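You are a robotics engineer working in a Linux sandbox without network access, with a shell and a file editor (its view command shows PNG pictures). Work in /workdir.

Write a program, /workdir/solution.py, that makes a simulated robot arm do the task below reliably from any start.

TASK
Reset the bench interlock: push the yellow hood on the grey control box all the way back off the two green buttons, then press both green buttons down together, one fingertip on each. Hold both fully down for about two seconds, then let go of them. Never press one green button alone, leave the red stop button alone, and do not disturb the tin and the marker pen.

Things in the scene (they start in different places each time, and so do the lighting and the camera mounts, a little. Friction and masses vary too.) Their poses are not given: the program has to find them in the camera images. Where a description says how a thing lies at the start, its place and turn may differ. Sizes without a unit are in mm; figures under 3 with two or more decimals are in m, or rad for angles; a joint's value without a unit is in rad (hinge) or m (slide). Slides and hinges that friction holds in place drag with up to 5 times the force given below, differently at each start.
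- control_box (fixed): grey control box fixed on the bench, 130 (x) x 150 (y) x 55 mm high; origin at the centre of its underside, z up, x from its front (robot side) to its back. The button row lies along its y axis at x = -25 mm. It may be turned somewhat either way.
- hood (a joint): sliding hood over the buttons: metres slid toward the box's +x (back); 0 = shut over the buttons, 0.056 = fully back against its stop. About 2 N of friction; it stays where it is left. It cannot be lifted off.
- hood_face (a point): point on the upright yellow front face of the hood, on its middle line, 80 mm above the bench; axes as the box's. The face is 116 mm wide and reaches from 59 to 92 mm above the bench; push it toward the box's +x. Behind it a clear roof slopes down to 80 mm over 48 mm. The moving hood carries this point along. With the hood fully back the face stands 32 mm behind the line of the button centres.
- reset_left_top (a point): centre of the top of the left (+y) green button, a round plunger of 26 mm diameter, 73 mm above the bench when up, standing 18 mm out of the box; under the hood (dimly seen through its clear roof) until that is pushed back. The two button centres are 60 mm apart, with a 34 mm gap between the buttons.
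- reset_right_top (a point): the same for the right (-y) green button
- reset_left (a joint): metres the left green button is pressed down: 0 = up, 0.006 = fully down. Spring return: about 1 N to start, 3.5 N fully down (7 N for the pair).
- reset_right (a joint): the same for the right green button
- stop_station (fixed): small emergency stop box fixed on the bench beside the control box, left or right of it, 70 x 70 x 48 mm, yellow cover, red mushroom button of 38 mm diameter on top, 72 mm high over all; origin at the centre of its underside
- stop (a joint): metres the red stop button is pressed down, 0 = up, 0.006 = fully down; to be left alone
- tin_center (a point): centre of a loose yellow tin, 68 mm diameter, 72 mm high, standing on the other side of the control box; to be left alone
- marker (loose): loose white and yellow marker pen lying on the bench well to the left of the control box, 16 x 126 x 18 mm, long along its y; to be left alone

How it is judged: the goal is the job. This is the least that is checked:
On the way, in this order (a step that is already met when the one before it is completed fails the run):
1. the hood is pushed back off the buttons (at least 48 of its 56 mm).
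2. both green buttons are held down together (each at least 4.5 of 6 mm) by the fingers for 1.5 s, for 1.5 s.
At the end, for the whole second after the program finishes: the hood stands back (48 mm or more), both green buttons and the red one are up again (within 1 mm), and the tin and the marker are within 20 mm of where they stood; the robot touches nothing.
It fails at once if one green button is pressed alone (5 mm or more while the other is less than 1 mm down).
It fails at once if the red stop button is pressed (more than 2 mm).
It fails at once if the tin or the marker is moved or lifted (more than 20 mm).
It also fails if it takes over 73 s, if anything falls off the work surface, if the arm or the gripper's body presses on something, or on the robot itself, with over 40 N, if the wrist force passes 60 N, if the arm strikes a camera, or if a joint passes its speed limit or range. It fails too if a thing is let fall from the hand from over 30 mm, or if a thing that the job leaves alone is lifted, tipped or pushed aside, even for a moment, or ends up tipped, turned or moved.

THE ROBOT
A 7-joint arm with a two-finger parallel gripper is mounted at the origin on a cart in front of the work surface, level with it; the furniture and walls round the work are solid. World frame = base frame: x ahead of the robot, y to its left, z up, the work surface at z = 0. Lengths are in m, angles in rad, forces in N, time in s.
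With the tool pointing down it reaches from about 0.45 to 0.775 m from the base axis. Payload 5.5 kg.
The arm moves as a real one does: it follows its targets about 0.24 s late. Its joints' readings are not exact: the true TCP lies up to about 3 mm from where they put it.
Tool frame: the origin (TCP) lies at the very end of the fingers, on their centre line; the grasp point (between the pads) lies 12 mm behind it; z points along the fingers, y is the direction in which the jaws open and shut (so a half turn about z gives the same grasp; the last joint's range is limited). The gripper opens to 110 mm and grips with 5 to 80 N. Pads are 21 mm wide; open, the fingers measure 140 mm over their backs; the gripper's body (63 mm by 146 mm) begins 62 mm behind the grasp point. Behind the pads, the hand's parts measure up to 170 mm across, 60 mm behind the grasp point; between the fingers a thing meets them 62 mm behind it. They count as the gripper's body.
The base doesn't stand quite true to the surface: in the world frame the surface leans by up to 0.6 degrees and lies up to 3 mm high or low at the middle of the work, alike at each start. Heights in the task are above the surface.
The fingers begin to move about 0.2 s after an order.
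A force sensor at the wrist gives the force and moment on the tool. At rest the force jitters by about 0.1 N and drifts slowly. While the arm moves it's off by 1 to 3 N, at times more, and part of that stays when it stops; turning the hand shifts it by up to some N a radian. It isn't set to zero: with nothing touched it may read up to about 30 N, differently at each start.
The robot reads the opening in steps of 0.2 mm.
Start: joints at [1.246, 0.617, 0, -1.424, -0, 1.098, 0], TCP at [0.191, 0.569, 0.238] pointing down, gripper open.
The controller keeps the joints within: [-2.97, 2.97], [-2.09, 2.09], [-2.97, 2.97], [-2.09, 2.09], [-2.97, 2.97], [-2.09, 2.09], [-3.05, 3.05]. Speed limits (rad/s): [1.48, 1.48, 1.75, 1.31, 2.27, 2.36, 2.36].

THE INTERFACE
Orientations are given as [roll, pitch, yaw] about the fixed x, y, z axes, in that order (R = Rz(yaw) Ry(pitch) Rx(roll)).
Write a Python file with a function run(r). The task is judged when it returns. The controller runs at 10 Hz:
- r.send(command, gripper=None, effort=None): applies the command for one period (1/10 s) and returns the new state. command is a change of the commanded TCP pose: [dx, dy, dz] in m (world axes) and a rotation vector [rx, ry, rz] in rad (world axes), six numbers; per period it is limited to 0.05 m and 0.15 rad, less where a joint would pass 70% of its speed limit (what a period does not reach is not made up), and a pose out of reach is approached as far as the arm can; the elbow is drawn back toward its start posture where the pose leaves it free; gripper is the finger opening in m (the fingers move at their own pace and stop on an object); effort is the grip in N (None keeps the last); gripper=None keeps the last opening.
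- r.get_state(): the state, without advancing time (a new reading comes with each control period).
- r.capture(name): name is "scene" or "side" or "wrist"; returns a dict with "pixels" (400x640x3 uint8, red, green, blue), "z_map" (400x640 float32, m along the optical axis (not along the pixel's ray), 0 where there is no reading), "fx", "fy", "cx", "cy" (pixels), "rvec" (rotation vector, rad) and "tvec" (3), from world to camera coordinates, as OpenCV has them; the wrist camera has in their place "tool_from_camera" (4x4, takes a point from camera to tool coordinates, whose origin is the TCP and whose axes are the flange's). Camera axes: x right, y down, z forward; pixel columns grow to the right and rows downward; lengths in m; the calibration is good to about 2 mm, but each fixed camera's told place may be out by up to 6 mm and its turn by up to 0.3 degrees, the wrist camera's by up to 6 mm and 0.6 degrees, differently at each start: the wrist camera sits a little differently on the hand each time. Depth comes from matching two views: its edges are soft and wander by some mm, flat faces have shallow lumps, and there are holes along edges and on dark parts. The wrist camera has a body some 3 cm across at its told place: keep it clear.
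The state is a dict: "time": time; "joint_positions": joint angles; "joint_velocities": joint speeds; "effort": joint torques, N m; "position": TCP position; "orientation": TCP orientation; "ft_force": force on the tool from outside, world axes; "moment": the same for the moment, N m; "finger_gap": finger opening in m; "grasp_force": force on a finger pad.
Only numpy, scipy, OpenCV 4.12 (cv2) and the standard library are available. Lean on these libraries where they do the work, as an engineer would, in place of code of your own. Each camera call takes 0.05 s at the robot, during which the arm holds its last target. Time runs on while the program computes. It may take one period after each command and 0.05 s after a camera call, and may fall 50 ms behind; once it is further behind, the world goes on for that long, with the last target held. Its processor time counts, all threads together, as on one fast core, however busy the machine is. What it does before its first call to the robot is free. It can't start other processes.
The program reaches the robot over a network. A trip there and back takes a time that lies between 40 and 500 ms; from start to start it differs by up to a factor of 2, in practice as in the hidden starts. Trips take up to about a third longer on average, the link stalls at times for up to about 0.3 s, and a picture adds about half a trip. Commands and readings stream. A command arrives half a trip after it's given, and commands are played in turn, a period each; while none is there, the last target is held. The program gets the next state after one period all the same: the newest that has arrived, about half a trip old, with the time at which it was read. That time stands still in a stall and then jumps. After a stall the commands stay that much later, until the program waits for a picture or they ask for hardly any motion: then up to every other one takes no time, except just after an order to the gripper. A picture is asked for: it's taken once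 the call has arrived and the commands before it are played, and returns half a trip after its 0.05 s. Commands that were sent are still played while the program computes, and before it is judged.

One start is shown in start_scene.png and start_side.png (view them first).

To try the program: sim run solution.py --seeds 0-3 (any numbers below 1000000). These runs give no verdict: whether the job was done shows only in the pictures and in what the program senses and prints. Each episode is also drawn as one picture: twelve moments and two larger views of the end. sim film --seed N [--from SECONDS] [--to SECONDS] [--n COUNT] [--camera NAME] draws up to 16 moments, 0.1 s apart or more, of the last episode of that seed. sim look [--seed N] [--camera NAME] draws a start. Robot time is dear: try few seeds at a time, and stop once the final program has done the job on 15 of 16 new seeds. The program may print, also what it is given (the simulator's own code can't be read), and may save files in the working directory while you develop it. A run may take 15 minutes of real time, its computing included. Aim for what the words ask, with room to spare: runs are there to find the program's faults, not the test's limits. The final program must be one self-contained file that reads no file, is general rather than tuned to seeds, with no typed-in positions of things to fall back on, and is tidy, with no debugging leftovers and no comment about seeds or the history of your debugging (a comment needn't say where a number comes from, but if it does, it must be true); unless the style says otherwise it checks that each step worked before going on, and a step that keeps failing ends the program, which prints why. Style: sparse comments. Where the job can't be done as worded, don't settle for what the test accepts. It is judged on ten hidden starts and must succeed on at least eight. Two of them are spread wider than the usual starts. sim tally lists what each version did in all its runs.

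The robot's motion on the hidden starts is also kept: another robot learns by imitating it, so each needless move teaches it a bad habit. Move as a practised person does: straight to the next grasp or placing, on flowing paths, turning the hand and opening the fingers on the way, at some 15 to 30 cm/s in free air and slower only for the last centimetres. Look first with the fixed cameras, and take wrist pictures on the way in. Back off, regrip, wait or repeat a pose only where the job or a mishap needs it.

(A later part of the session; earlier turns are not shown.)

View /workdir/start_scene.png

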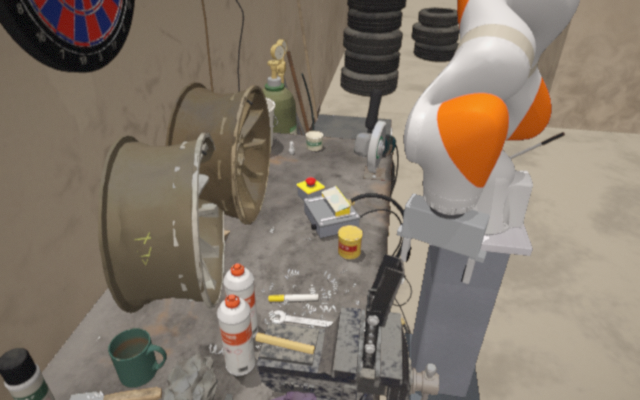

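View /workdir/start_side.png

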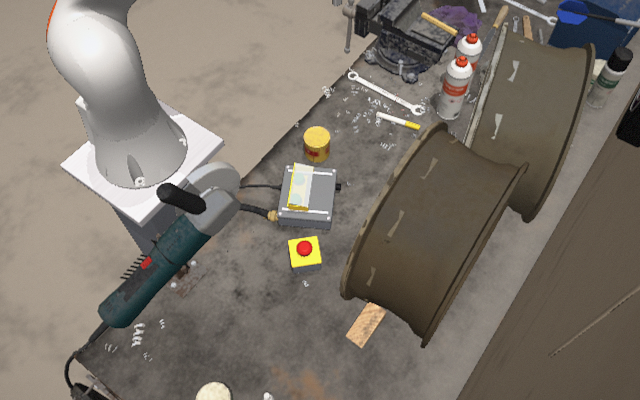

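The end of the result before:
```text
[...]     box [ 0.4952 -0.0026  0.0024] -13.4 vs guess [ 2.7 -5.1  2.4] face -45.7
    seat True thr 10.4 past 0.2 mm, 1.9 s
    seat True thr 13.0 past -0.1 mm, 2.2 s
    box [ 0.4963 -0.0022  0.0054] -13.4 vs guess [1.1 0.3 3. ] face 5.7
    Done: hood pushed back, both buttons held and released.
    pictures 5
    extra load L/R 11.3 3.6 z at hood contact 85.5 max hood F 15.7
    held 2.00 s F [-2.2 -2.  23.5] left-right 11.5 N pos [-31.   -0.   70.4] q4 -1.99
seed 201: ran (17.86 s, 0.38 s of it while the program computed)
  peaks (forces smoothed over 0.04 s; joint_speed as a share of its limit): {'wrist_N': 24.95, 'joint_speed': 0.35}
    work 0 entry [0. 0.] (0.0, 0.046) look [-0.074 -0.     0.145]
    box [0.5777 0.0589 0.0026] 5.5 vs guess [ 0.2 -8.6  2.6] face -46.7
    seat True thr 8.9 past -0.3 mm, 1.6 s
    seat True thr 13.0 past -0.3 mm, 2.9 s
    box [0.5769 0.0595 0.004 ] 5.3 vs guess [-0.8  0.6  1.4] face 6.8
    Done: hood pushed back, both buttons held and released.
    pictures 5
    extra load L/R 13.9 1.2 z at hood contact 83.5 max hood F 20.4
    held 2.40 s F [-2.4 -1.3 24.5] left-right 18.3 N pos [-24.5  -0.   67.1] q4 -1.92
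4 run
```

```bash
cd /workdir; { cat dbg.py; sed -n '/^_ph=/,$p' fault.py; } > fault2.py; sim run fault2.py --seeds 212 | grep -v -e printed -e drawn; sim film --seed 215 --from 4.5 --to 19.5 --n 12 --camera wrist; cp $(ls -t pics/part*215.png | head -1) pics/a.png; sed -n '1,55p;/^class Stance/,$p' solution.py; python3 -m pyflakes solution.py; awk 'length>120' solution.py
```

View /workdir/pics/a.png

```text
seed 212: ran (37.85 s, 0.35 s of it while the program computed)
  peaks (forces smoothed over 0.04 s; joint_speed as a share of its limit): {'wrist_N': 39.55, 'joint_speed': 0.36}
    work 0 entry [25.  0.] (0.0, 0.046) look [-0.011  0.     0.145]
    box [ 0.5131 -0.0029  0.003 ] 7.0 vs guess [-4.4 -0.4  3. ] face -39.2
    seat False thr 8.0 past 4.1 mm, 3.4 s
    box [ 0.5117 -0.0023  0.0029] 6.8 vs guess [-1.5  0.5 -0.1] face -38.3
    seat True thr 10.5 past 2.4 mm, 3.9 s
    seat False thr 13.0 past 4.1 mm, 5.0 s
    box [ 0.512  -0.0024  0.0057] 6.9 vs guess [ 0.3 -0.1  2.8] face 7.5
    seat True thr 13.0 past 3.1 mm, 4.5 s
    box [ 0.5121 -0.0025  0.0051] 6.9 vs guess [ 0.1 -0.1 -0.6] face 7.5
    Done: hood pushed back, both buttons held and released.
    pictures 7
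    extra load L/R 22.7 9.0 z at hood contact 86.6 max hood F 13.3
    held 2.21 s F [-7.6  0.8 38.5] left-right 17.2 N pos [-26.    0.6  66.4] q4 -1.87
1 run
picture: /workdir/pics/part_6_215.png
"""Reset the bench interlock: slide the hood back, then hold both green buttons down."""
from itertools import chain, product
from typing import NamedTuple

import cv2
import numpy as np
from scipy.ndimage import distance_transform_edt, map_coordinates, uniform_filter1d
from scipy.optimize import least_squares
from scipy.spatial import KDTree
from scipy.spatial.transform import Rotation

DT = 0.1

# Control box, in its own frame (m).
BOX_HALF = np.array([0.065, 0.075])
BOX_TOP = 0.055
FACE_SHUT, FACE_BACK = -0.049, 0.007
HOOD_HALF_WIDTH, HOOD_LENGTH = 0.058, 0.048
HOOD_TOP = 0.092
BUTTON_X, BUTTON_TOP, BUTTON_TRAVEL = -0.025, 0.073, 0.006

# Hand and arm (m).
FINGER_HALF_WIDTH, FINGER_THICKNESS = 0.0105, 0.015
FINGER_SIDE, PAD_LEDGE = -0.010, -0.0273  # tool x and z of faces the wrist camera sees
BUTTON_GAP = 0.046  # puts one fingertip on the middle of each button
SHUT_GAP = 0.002
HAND_BOXES = [  # tool frame, centre and half sizes: gripper body, camera
    ((0, 0, -0.115), (0.032, 0.075, 0.042)),
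    ((-0.071, 0.005, -0.137), (0.018, 0.018, 0.018)),
]
WRIST_BALLS = [(0, 0, -0.18, 0.055), (0, 0, -0.22, 0.06), (0, 0, -0.275, 0.085)]  # centre, radius
WRIST = np.array([0, 0, -0.284])
SHOULDER = np.array([0, 0, 0.36])
MIN_REACH = 0.43  # shoulder to wrist, short of the elbow's limit
PUSH_STIFFNESS, PRESS_STIFFNESS = 11000.0, 32000.0  # N per m that the target leads the blocked hand

CLEARANCE, FLIGHT_CLEARANCE, LEAST_CLEARANCE = 0.028, 0.04, 0.006
LOOK_HEIGHT, DROP_HEIGHT = 0.145, 0.118
PUSH_HEIGHT = (BUTTON_TOP + HOOD_TOP) / 2
RUN_UP = 0.015  # gap between fingers and hood on the way down
PUSH_FEEL, PRESS_FEEL = 0.0005, 0.001  # last stretch before each end stop, which is felt out
FEEL_PER_RAD = 0.0015  # more of it when the hand has turned since its last look
STOP_TOLERANCE = 0.004
BUTTON_FORCE = 7.0
SEAT_FORCE = 6.0  # extra force that shows an end stop
PUSH_SPARE = 7.0  # room above that for the push to keep moving
HOLD_FORCE = 28.0  # firm enough to bottom both buttons on a slightly tilted box
MAX_FORCE = 45.0
HOLD_TIME = 1.6  # link and arm delays bring this to about 2 s
TRIES = 3


class Failure(Exception):
    pass

class Stance(NamedTuple):
    """How the hand stands. At zero the fingers point down, jaws along the button row, camera to the back."""
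    lean: float = 0.0  # tips the wrist toward the camera's side
    twist: float = 0.0  # about the vertical
    side: float = 0.0  # along the button row
    gap: float = BUTTON_GAP

    def pose(self, box, x, z):
        return box * Frame([x, self.side, z], Rotation.from_euler("yz", [np.pi + self.lean, self.twist]))

    def at_face(self, box, face):
        """Pose with the fingers against a hood face at this x, their tips clear above the buttons."""
        lean = max(self.lean, 0)
        ahead = FINGER_HALF_WIDTH * np.cos(self.lean) + (HOOD_TOP - PUSH_HEIGHT) * np.tan(lean)
        ahead = ahead * np.cos(self.twist) + (self.gap / 2 + FINGER_THICKNESS) * abs(np.sin(self.twist))
        return self.pose(box, face - ahead, PUSH_HEIGHT + FINGER_HALF_WIDTH * np.sin(lean))

    def on_buttons(self, box, height):
        """Pose with the fingertips' lowest edges at this height, well within the buttons' tops."""
        x = BUTTON_X - np.clip(0.06 * self.lean, -0.006, 0.006)
        return self.pose(box, x, height + FINGER_HALF_WIDTH * abs(np.sin(self.lean)))

    def finishing(self, work):
        """The stance in which a push that began in this one ends."""
        return self._replace(lean=min(work.lean, np.radians(20)), twist=0.0)


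def drawn_back(pose, height):
    """The pose moved along the fingers to this height."""
    axis = pose.R.apply([0, 0, 1])
    return pose.shifted(axis * (height - pose.p[2]) / axis[2])


def hand_points(gap):
    """Points (x, y, z, radius) in the tool frame that outline fingers, gripper, camera and wrist."""
    fingers = ((0, 0, -0.037), (FINGER_HALF_WIDTH, gap / 2 + FINGER_THICKNESS, 0.037))
    grids = [list(product(*[np.linspace(c - h, c + h, int(h / 0.008) + 2) for c, h in zip(centre, half)], [0]))
             for centre, half in HAND_BOXES + [fingers]]
    return np.vstack(grids + [WRIST_BALLS])


class Clutter:
    """Distance field of whatever stands higher than the hood near the box."""
    CELL = np.array([0.005, 0.005, 0.012])
    RADIUS, FLOOR = 0.3, 0.115

    def __init__(self, cloud, box, hand):
        def within(centre, radius):
            return np.linalg.norm(cloud[:, :2] - centre[:2], axis=1) < radius

        self.origin = np.r_[box.p[:2] - self.RADIUS - 0.06, 0.07]
        pts = cloud[(cloud[:, 2] > self.FLOOR) & within(box.p, self.RADIUS) & ~within(hand.p, 0.17)]
        pts = pts[KDTree(pts).query(pts, k=[4])[0][:, 0] < 0.008]
        tops = np.zeros((145, 145))
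        np.maximum.at(tops, tuple(np.round((pts - self.origin) / self.CELL).astype(int).T[:2]), pts[:, 2])
        levels = self.origin[2] + self.CELL[2] * np.arange(38)
        free = (levels > tops[..., None] + self.CELL[2] / 2) | (levels < self.FLOOR)
        self.distance = distance_transform_edt(free, sampling=self.CELL)
        self.hands = {gap: hand_points(gap) for gap in (BUTTON_GAP, SHUT_GAP)}

    def room(self, tool, gap):
        """Distance from the hand to the clutter; less if the elbow comes close to its limit."""
        hand = self.hands[gap]
        cells = (tool.out(hand[:, :3]) - self.origin) / self.CELL
        distance = map_coordinates(self.distance, cells.T, order=1, cval=1.0) - hand[:, 3]
        reach = np.linalg.norm(tool.out(WRIST) - SHOULDER) - MIN_REACH
        return min(distance.min(), np.inf if reach > 0 else LEAST_CLEARANCE + reach)

    def choose(self, options, wanted, purpose):
        """Of (option, finger gap, poses), the first whose poses all have the wanted room, or else the roomiest."""
        best, most = None, LEAST_CLEARANCE
        for option, gap, poses in options:
            room = np.inf
            for pose in poses:
                room = min(room, self.room(pose, gap))
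                if room <= most:
                    break
            if room > most:
                best, most = option, room
                if room >= wanted:
                    break
        if best is None:
            raise Failure(f"the hand has no room to {purpose}")
        return best


def shows_lid_end(box, camera, shot):
    """Whether a camera placed like this sees the lid's front edge past the shut hood, or its back edge."""
    x, _, z = box.into(camera.p)
    shadow = (HOOD_TOP - BOX_TOP) * (x - FACE_SHUT) / (z - HOOD_TOP)
    behind = [(BOX_HALF[0] + 0.012, y, BOX_TOP) for y in np.linspace(-BOX_HALF[1], BOX_HALF[1], 10)]
    pts = camera.into(box.out(np.array(behind)))
    framed = (abs(pts[:, :2] / pts[:, 2:]) < (shot["cx"] / shot["fx"], shot["cy"] / shot["fy"])).all(1)
    return shadow < 0.0105 or framed.sum() >= 5


def choose_work_stance(clutter, box):
    def poses(stance):
        down = stance.on_buttons(box, BUTTON_TOP - BUTTON_TRAVEL)
        return down, stance.finishing(stance).at_face(box, FACE_BACK), drawn_back(down, LOOK_HEIGHT)

    stances = [Stance(lean) for lean in np.radians(sorted(range(-15, 31, 5), key=abs))]
    return clutter.choose(((s, s.gap, poses(s)) for s in stances), CLEARANCE, "press the buttons")


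def choose_entry_stance(clutter, box, work):
    """In tight places the hood is pushed near one end, with the fingers shut and the hand turned away."""
    def poses(stance):
        ready = stance.at_face(box, FACE_SHUT - RUN_UP)
        yield ready
        yield drawn_back(ready, DROP_HEIGHT)
        yield from stance.at_face(box, FACE_SHUT).way_to(stance.finishing(work).at_face(box, FACE_BACK))

    leans = np.radians(range(0, 41, 5))
    stances = [Stance(lean, 0.0, side) for lean, side in product(leans, (0.0, 0.024, -0.024))]
    stances += [Stance(lean, sign * twist, sign * 0.044, SHUT_GAP)
                for lean, twist, sign in product(leans, np.radians([0, 15, 30, 45, 60]), (1, -1))]
    stances.sort(key=lambda s: s.lean + 0.5 * abs(s.twist) + 6 * abs(s.side) + 0.2 * (s.gap == SHUT_GAP))
    return clutter.choose(((s, s.gap, poses(s)) for s in stances), CLEARANCE, "push the hood")


def choose_lookout(clutter, box, entry, mount, shot):
    """A pose for the wrist picture, as near as may be to the way down to the hood."""
    drop = drawn_back(entry.at_face(box, FACE_SHUT - RUN_UP), DROP_HEIGHT)
    changes = sorted(product(np.arange(0, 0.08, 0.01), np.arange(0, entry.lean + 0.01, np.radians(5))),
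                     key=lambda c: 8 * c[0] + c[1])
    poses = (drawn_back(entry._replace(lean=entry.lean - unlean).at_face(box, FACE_SHUT - RUN_UP + shift), LOOK_HEIGHT)
             for shift, unlean in changes)
    options = ((p, entry.gap, drop.way_to(p)) for p in poses if shows_lid_end(box, p * mount, shot))
    return clutter.choose(options, min(CLEARANCE, clutter.room(drop, entry.gap)), "look at the box")


def choose_via(clutter, start, goal, gap):
    """A via pose that bows the flight outward if the straight line passes too near something."""
    outward = np.r_[goal.p[:2], 0] / np.linalg.norm(goal.p[:2])
    vias = [start.toward(goal, 0.75).shifted(bow * outward) for bow in np.linspace(0, 0.1, 5)]
    options = ((via, gap, chain(start.way_to(via, 12), via.way_to(goal, 10))) for via in vias)
    return clutter.choose(options, min(FLIGHT_CLEARANCE, clutter.room(goal, gap) - 0.002), "reach the box")


# ---------------------------------------------------------------- moving

class Arm:
    def __init__(self, robot):
        self.robot = robot
        self.state = robot.get_state()
        self.target = tool_frame(self.state)
        self.gripper = None
        self.tare()

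    def tare(self):
        self.zero = np.array(self.state["ft_force"])

    def force(self):
        return self.state["ft_force"] - self.zero

    def step(self, pose):
        turn = (pose.R * self.target.R.inv()).as_rotvec()
        self.state = self.robot.send(np.r_[pose.p - self.target.p, turn], gripper=self.gripper)
        self.target, self.gripper = pose, None

    def hold(self, periods):
        for _ in range(periods):
            self.step(self.target)

    def move(self, legs, blend=3, guarded=True):
        """Flow through (pose, speed) legs with rounded corners. Returns the forces met on the way."""
        start = self.target
        knots, times = [np.r_[start.p, 0, 0, 0]], [0.0]
        for pose, speed in legs:
            knots.append(np.r_[pose.p, (pose.R * start.R.inv()).as_rotvec()])
            shift, turn = np.linalg.norm((knots[-1] - knots[-2]).reshape(2, 3), axis=1)
            times.append(times[-1] + max(shift / speed, turn / 0.8, 0.01))
        clock = DT * np.arange(2 - blend, np.ceil(times[-1] / DT) + blend)
        path = np.column_stack([np.interp(clock, times, axis) for axis in np.transpose(knots)])
        for _ in range(2):
            path = uniform_filter1d(path, blend, axis=0, mode="nearest")
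        path[-1] = knots[-1]

        forces = []
        for q in path:
            self.step(Frame(q[:3], Rotation.from_rotvec(q[3:]) * start.R))
            forces.append(self.force())
            if guarded and np.linalg.norm(forces[-1]) > MAX_FORCE:
                self.step(tool_frame(self.state))
                raise Failure("the hand ran into something")
        return np.array(forces)

    def await_gap(self, gap):
        for _ in range(20):
            if abs(self.state["finger_gap"] - gap) < 0.003:
                return
            self.hold(1)
        raise Failure("the fingers do not reach the opening asked for")

    def seat(self, stop, direction, force, lead):
        """Feel forward until the hand is resisted with this force; true if that happens at the stop.

        The target stays within lead of the measured hand, which bounds the force at any link delay.
        """
        for _ in range(80):
            past = (self.state["position"] - stop) @ direction
            if -self.force() @ direction > force:
                return abs(past) < STOP_TOLERANCE
            if past > STOP_TOLERANCE:
                break
            slack = lead - (self.target.p - self.state["position"]) @ direction
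            self.step(self.target.shifted(np.clip(slack, 0, 0.0005) * direction))
        return False


# ---------------------------------------------------------------- the job

class Job:
    def __init__(self, robot):
        self.robot = robot
        cloud = np.vstack([fixed_cloud(robot.capture(name)) for name in ("scene", "side")])
        shot = robot.capture("wrist")
        self.mount = calibrate_mount(shot)
        self.box, self.face = find_box(cloud), FACE_SHUT
        self.arm = Arm(robot)
        self.seen_from = start = self.arm.target

        clutter = Clutter(cloud, self.box, start)
        self.work = choose_work_stance(clutter, self.box)
        self.entry = choose_entry_stance(clutter, self.box, self.work)
        self.lookout = choose_lookout(clutter, self.box, self.entry, self.mount, shot)
        self.via = choose_via(clutter, start, self.lookout, self.entry.gap)

    def look(self):
        """Measure box and hood with the wrist camera, as the hand comes to rest."""
        arm, trouble = self.arm, None
        for attempt in range(TRIES):
            arm.hold(2)
            shot = self.robot.capture("wrist")
            arm.state = self.robot.get_state()
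            tool = tool_frame(arm.state)
            if np.linalg.norm(tool.p - arm.target.p) > 0.002:
                if attempt == 0:
                    continue
                arm.target = tool  # the controller clipped part of the way
            try:
                self.box, self.face = measure_box(shot, tool * self.mount, self.box)
            except Failure as failure:
                trouble = failure
                continue
            arm.tare()
            self.seen_from = tool
            return
        raise trouble

    def doubt(self, pose):
        return FEEL_PER_RAD * (pose.R * self.seen_from.R.inv()).magnitude()

    def approach(self):
        self.arm.gripper = self.entry.gap
        self.arm.move([(self.via, 0.28), (self.lookout, 0.26)], blend=5)
        self.look()
        self.arm.await_gap(self.entry.gap)

    def rise(self):
        height = self.box.p[2] + LOOK_HEIGHT
        if self.arm.target.p[2] < height - 0.01:
            self.arm.move([(drawn_back(self.arm.target, height), 0.15)], guarded=False)

    def push_hood(self):
        """Slide the hood to its stop; true if the stop is felt where it should be."""
        box, back = self.box, self.box.R.apply([1, 0, 0])
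        ready = self.entry.at_face(box, self.face - RUN_UP)
        stop = self.entry.finishing(self.work).at_face(box, FACE_BACK)
        forces = self.arm.move([
            (drawn_back(ready, box.p[2] + DROP_HEIGHT), 0.16),
            (drawn_back(ready, ready.p[2] + 0.008), 0.13),
            (ready.shifted(0.003 * back), 0.07),
            (ready.shifted(RUN_UP * back), 0.05),
            (stop.shifted(-(PUSH_FEEL + self.doubt(stop)) * back), 0.07),
        ])
        drag = np.clip(np.median(-forces[-3:] @ back), 2.0, 12.0)
        return self.arm.seat(stop.p, back, drag + SEAT_FORCE, (drag + SEAT_FORCE + PUSH_SPARE) / PUSH_STIFFNESS)

    def press_buttons(self):
        """Press both buttons to the bottom; true if they were kept there for the whole time."""
        arm, down = self.arm, np.array([0, 0, -1.0])
        bottom = self.work.on_buttons(self.box, BUTTON_TOP - BUTTON_TRAVEL)
        legs = [(self.work.on_buttons(self.box, BUTTON_TOP + 0.008), 0.08),
                (bottom.shifted(-(PRESS_FEEL + self.doubt(bottom)) * down), 0.025)]
        if abs(arm.state["finger_gap"] - BUTTON_GAP) > 0.003:
            arm.gripper = BUTTON_GAP
            arm.move([legs.pop(0)])
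            arm.await_gap(BUTTON_GAP)
            arm.tare()
        arm.move(legs)
        lead = HOLD_FORCE / PRESS_STIFFNESS
        if not arm.seat(bottom.p, down, BUTTON_FORCE + SEAT_FORCE, lead):
            return False
        firm = Frame(np.r_[bottom.p[:2], arm.state["position"][2] - lead], bottom.R)
        until = arm.state["time"] + HOLD_TIME
        while arm.state["time"] < until:
            arm.step(firm)
            if -arm.force() @ down < BUTTON_FORCE:
                return False
        return True

    def open_hood(self):
        for _ in range(TRIES):
            if self.push_hood():
                return
            clear = self.arm.target.shifted(self.box.R.apply([-0.008, 0, 0]))
            above = drawn_back(clear, self.box.p[2] + LOOK_HEIGHT)
            self.arm.move([(clear, 0.04), (above, 0.15), (self.lookout, 0.15)], guarded=False)
            self.look()
        raise Failure("the hood does not go all the way back")

    def reset(self):
        for _ in range(TRIES):
            held = self.press_buttons()
            self.rise()
            self.look()
            if self.face < FACE_BACK - STOP_TOLERANCE:
                raise Failure("the hood is not standing at its stop")
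            if held:
                return
        raise Failure("the buttons could not be held fully down")


def run(r):
    job = None
    try:
        job = Job(r)
        job.approach()
        job.open_hood()
        job.reset()
        print("Done: hood pushed back, both buttons held and released.")
    except Failure as failure:
        print(f"Stopped: {failure}.")
        if job:
            job.rise()
```

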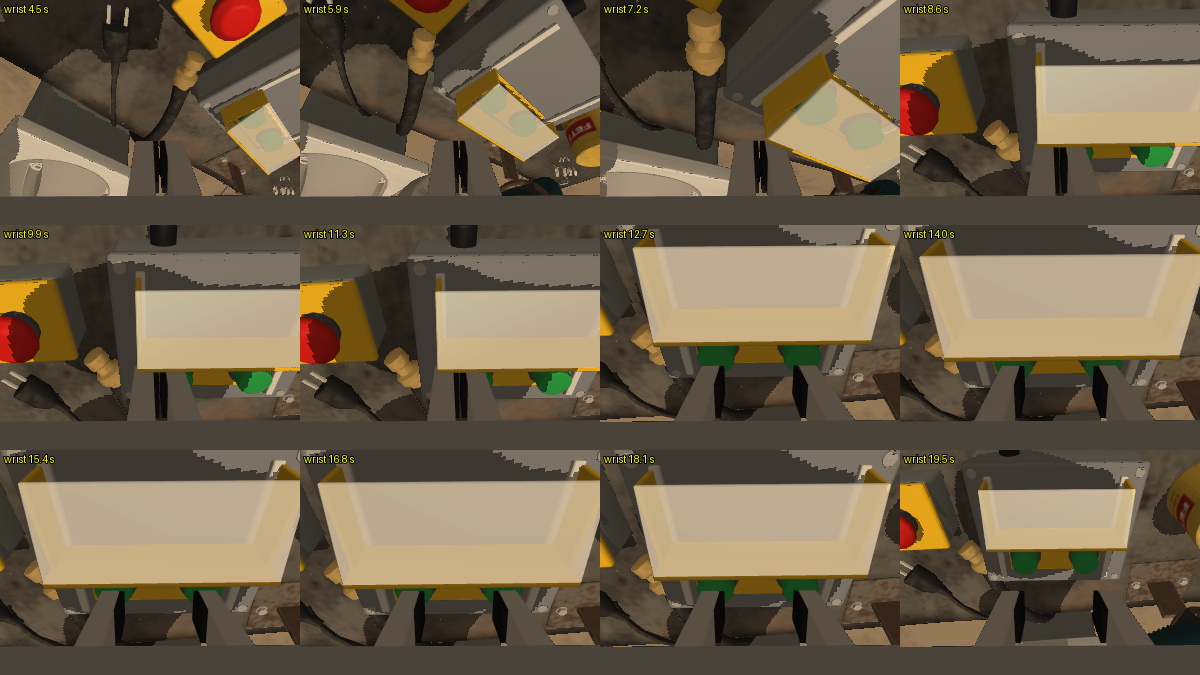

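```bash
cd /workdir; python3 - <<'E'
s=open('solution.py').read()
def rep(a,b):
    global s
    assert s.count(a)==1,a
    s=s.replace(a,b)
rep("def look(self):","def look(self, settle=2):");rep("arm.hold(2)","arm.hold(settle)")
rep("guarded=False)\n            self.look()","guarded=False)\n            self.look(settle=6)")
rep("self.rise()\n            self.look()","self.rise()\n            self.look(settle=2 if held else 6)")
open('solution.py','w').write(s)
E
sim run solution.py --seeds 300-307 | grep -v -e printed: -e drawn
```

```text
seed 300: ran (15.3 s, 0.31 s of it while the program computed)
  peaks (forces smoothed over 0.04 s; joint_speed as a share of its limit): {'wrist_N': 26.14, 'joint_speed': 0.32}
    Done: hood pushed back, both buttons held and released.
seed 301: ran (17.51 s, 0.31 s of it while the program computed)
  peaks (forces smoothed over 0.04 s; joint_speed as a share of its limit): {'wrist_N': 28.62, 'joint_speed': 0.33}
    Done: hood pushed back, both buttons held and released.
seed 302: ran (15.93 s, 0.31 s of it while the program computed)
  peaks (forces smoothed over 0.04 s; joint_speed as a share of its limit): {'wrist_N': 30.98, 'joint_speed': 0.31}
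    Done: hood pushed back, both buttons held and released.
seed 303: ran (16.08 s, 0.28 s of it while the program computed)
  peaks (forces smoothed over 0.04 s; joint_speed as a share of its limit): {'wrist_N': 29.97, 'joint_speed': 0.34}
    Done: hood pushed back, both buttons held and released.
seed 304: ran (16.47 s, 0.28 s of it while the program computed)
  peaks (forces smoothed over 0.04 s; joint_speed as a share of its limit): {'wrist_N': 38.18, 'joint_speed': 0.32}
    Done: hood pushed back, both buttons held and released.
seed 305: ran (16.21 s, 0.28 s of it while the program computed)
  peaks (forces smoothed over 0.04 s; joint_speed as a share of its limit): {'wrist_N': 30.72, 'joint_speed': 0.35}
    Done: hood pushed back, both buttons held and released.
seed 306: ran (20.77 s, 0.33 s of it while the program computed)
  peaks (forces smoothed over 0.04 s; joint_speed as a share of its limit): {'wrist_N': 22.89, 'joint_speed': 0.38}
    Done: hood pushed back, both buttons held and released.
seed 307: ran (15.39 s, 0.28 s of it while the program computed)
  peaks (forces smoothed over 0.04 s; joint_speed as a share of its limit): {'wrist_N': 34.27, 'joint_speed': 0.36}
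    Done: hood pushed back, both buttons held and released.
8 run
```

```bash
cd /workdir; sim run solution.py --seeds 308-315 | grep -v -e printed: -e drawn; python3 - <<'E'
import cv2,glob,numpy as np
I=[]
for s in range(300,316):
    im=cv2.imread(glob.glob(f'pics/film_*_{s}.png')[0])[675:];im=cv2.resize(im,(600,225),interpolation=3);cv2.putText(im,str(s),(250,20),0,.6,(255,255,255),2);I.append(im)
I+=[I[0]*0]*2
cv2.imwrite('pics/a.png',np.vstack([np.hstack(I[i:i+3]) for i in range(0,18,3)]))
E
sim tally | tail -25
```

View /workdir/pics/a.png

```text
seed 308: ran (16.03 s, 0.32 s of it while the program computed)
  peaks (forces smoothed over 0.04 s; joint_speed as a share of its limit): {'wrist_N': 30.07, 'joint_speed': 0.37}
    Done: hood pushed back, both buttons held and released.
seed 309: ran (18.86 s, 0.29 s of it while the program computed)
  peaks (forces smoothed over 0.04 s; joint_speed as a share of its limit): {'wrist_N': 26.36, 'joint_speed': 0.38}
    Done: hood pushed back, both buttons held and released.
seed 310: ran (17.42 s, 0.28 s of it while the program computed)
  peaks (forces smoothed over 0.04 s; joint_speed as a share of its limit): {'wrist_N': 29.55, 'joint_speed': 0.27}
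    Done: hood pushed back, both buttons held and released.
seed 311: ran (15.52 s, 0.3 s of it while the program computed)
  peaks (forces smoothed over 0.04 s; joint_speed as a share of its limit): {'wrist_N': 31.63, 'joint_speed': 0.4}
    Done: hood pushed back, both buttons held and released.
seed 312: ran (18.82 s, 0.29 s of it while the program computed)
  peaks (forces smoothed over 0.04 s; joint_speed as a share of its limit): {'wrist_N': 26.28, 'joint_speed': 0.34}
    Done: hood pushed back, both buttons held and released.
seed 313: ran (16.47 s, 0.3 s of it while the program computed)
  peaks (forces smoothed over 0.04 s; joint_speed as a share of its limit): {'wrist_N': 32.33, 'joint_speed': 0.38}
    Done: hood pushed back, both buttons held and released.
seed 314: ran (14.03 s, 0.27 s of it while the program computed)
  peaks (forces smoothed over 0.04 s; joint_speed as a share of its limit): {'wrist_N': 30.91, 'joint_speed': 0.4}
    Done: hood pushed back, both buttons held and released.
seed 315: ran (14.67 s, 0.31 s of it while the program computed)
  peaks (forces smoothed over 0.04 s; joint_speed as a share of its limit): {'wrist_N': 27.79, 'joint_speed': 0.34}
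    Done: hood pushed back, both buttons held and released.
8 run
versions 1-3: 45 runs
version 4, e2.py: 2 runs, on seeds 2-3; peak wrist force 47 N, highest fall 0 mm, largest shift of a thing to be left alone 0 mm
version 5, dbg.py: 2 runs, on seeds 2-3; peak wrist force 41 N, highest fall 0 mm, largest shift of a thing to be left alone 0 mm
version 6, dbg.py: 4 runs, on seeds 1-2,7,13; peak wrist force 38 N, highest fall 0 mm, largest shift of a thing to be left alone 0 mm
version 7, dbg.py: 4 runs, on seeds 2,7,11,13; peak wrist force 32 N, highest fall 0 mm, largest shift of a thing to be left alone 0 mm
version 8, dbg.py: 1 runs, on seeds 2; peak wrist force 33 N, highest fall 0 mm, largest shift of a thing to be left alone 0 mm
version 9, fault.py: 1 runs, on seeds 5; peak wrist force 28 N, highest fall 0 mm, largest shift of a thing to be left alone 0 mm
version 10, solution.py: 8 runs, on seeds 100-107; peak wrist force 67 N, highest fall 0 mm, largest shift of a thing to be left alone 0 mm
version 11, e3.py: 2 runs, on seeds 103,106; peak wrist force 41 N, highest fall 0 mm, largest shift of a thing to be left alone 0 mm
version 12, dbg.py: 2 runs, on seeds 103,106; peak wrist force 25 N, highest fall 0 mm, largest shift of a thing to be left alone 0 mm
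version 13, dbg.py: 4 runs, on seeds 103,201,205,215; peak wrist force 38 N, highest fall 0 mm, largest shift of a thing to be left alone 0 mm
version 14, fault2.py: 1 runs, on seeds 212; peak wrist force 40 N, highest fall 0 mm, largest shift of a thing to be left alone 0 mm
version 15, solution.py as it stands: 16 runs, on seeds 300-315; peak wrist force 38 N, highest fall 0 mm, largest shift of a thing to be left alone 0 mm
```

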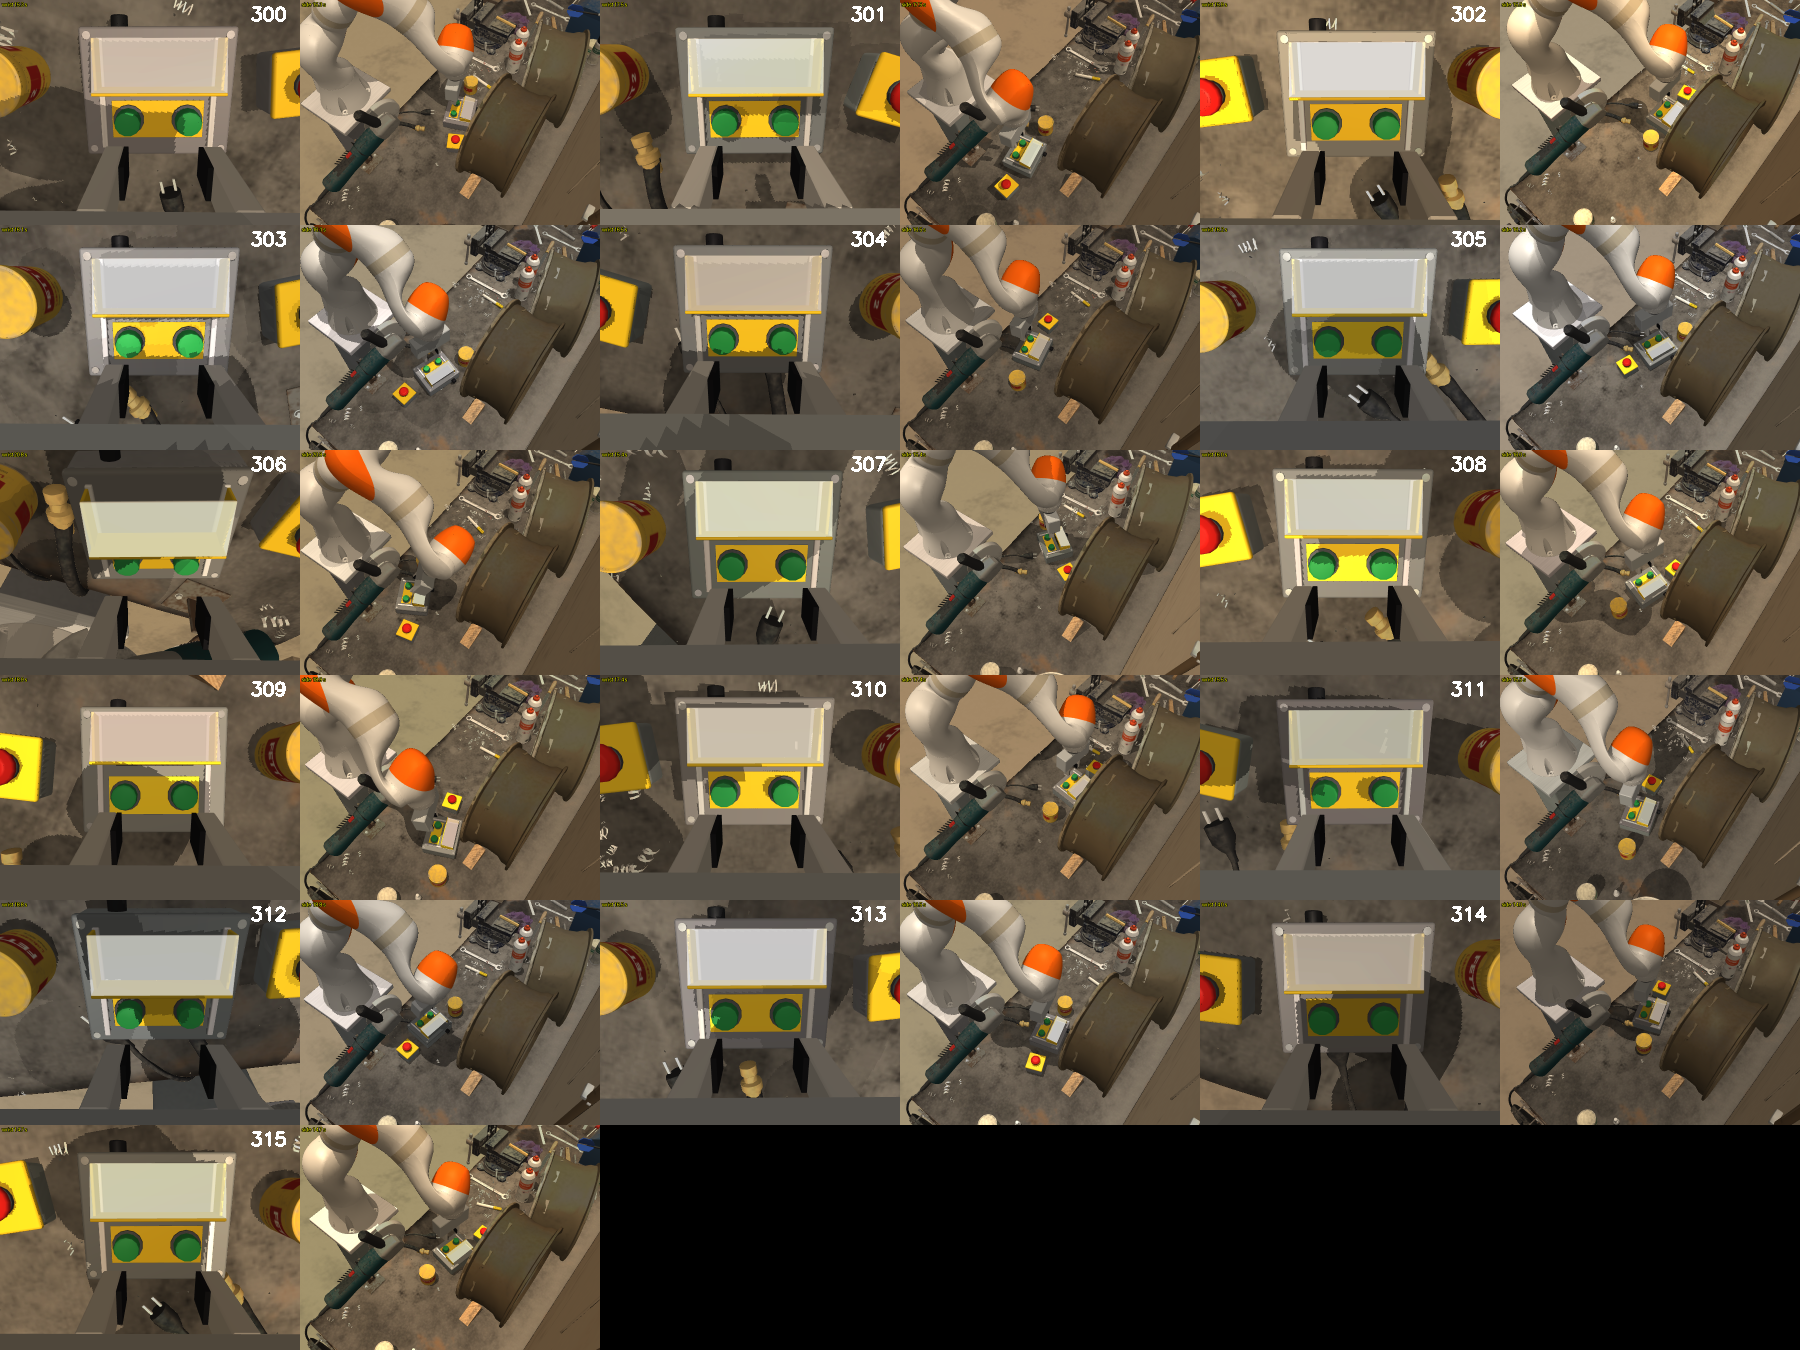

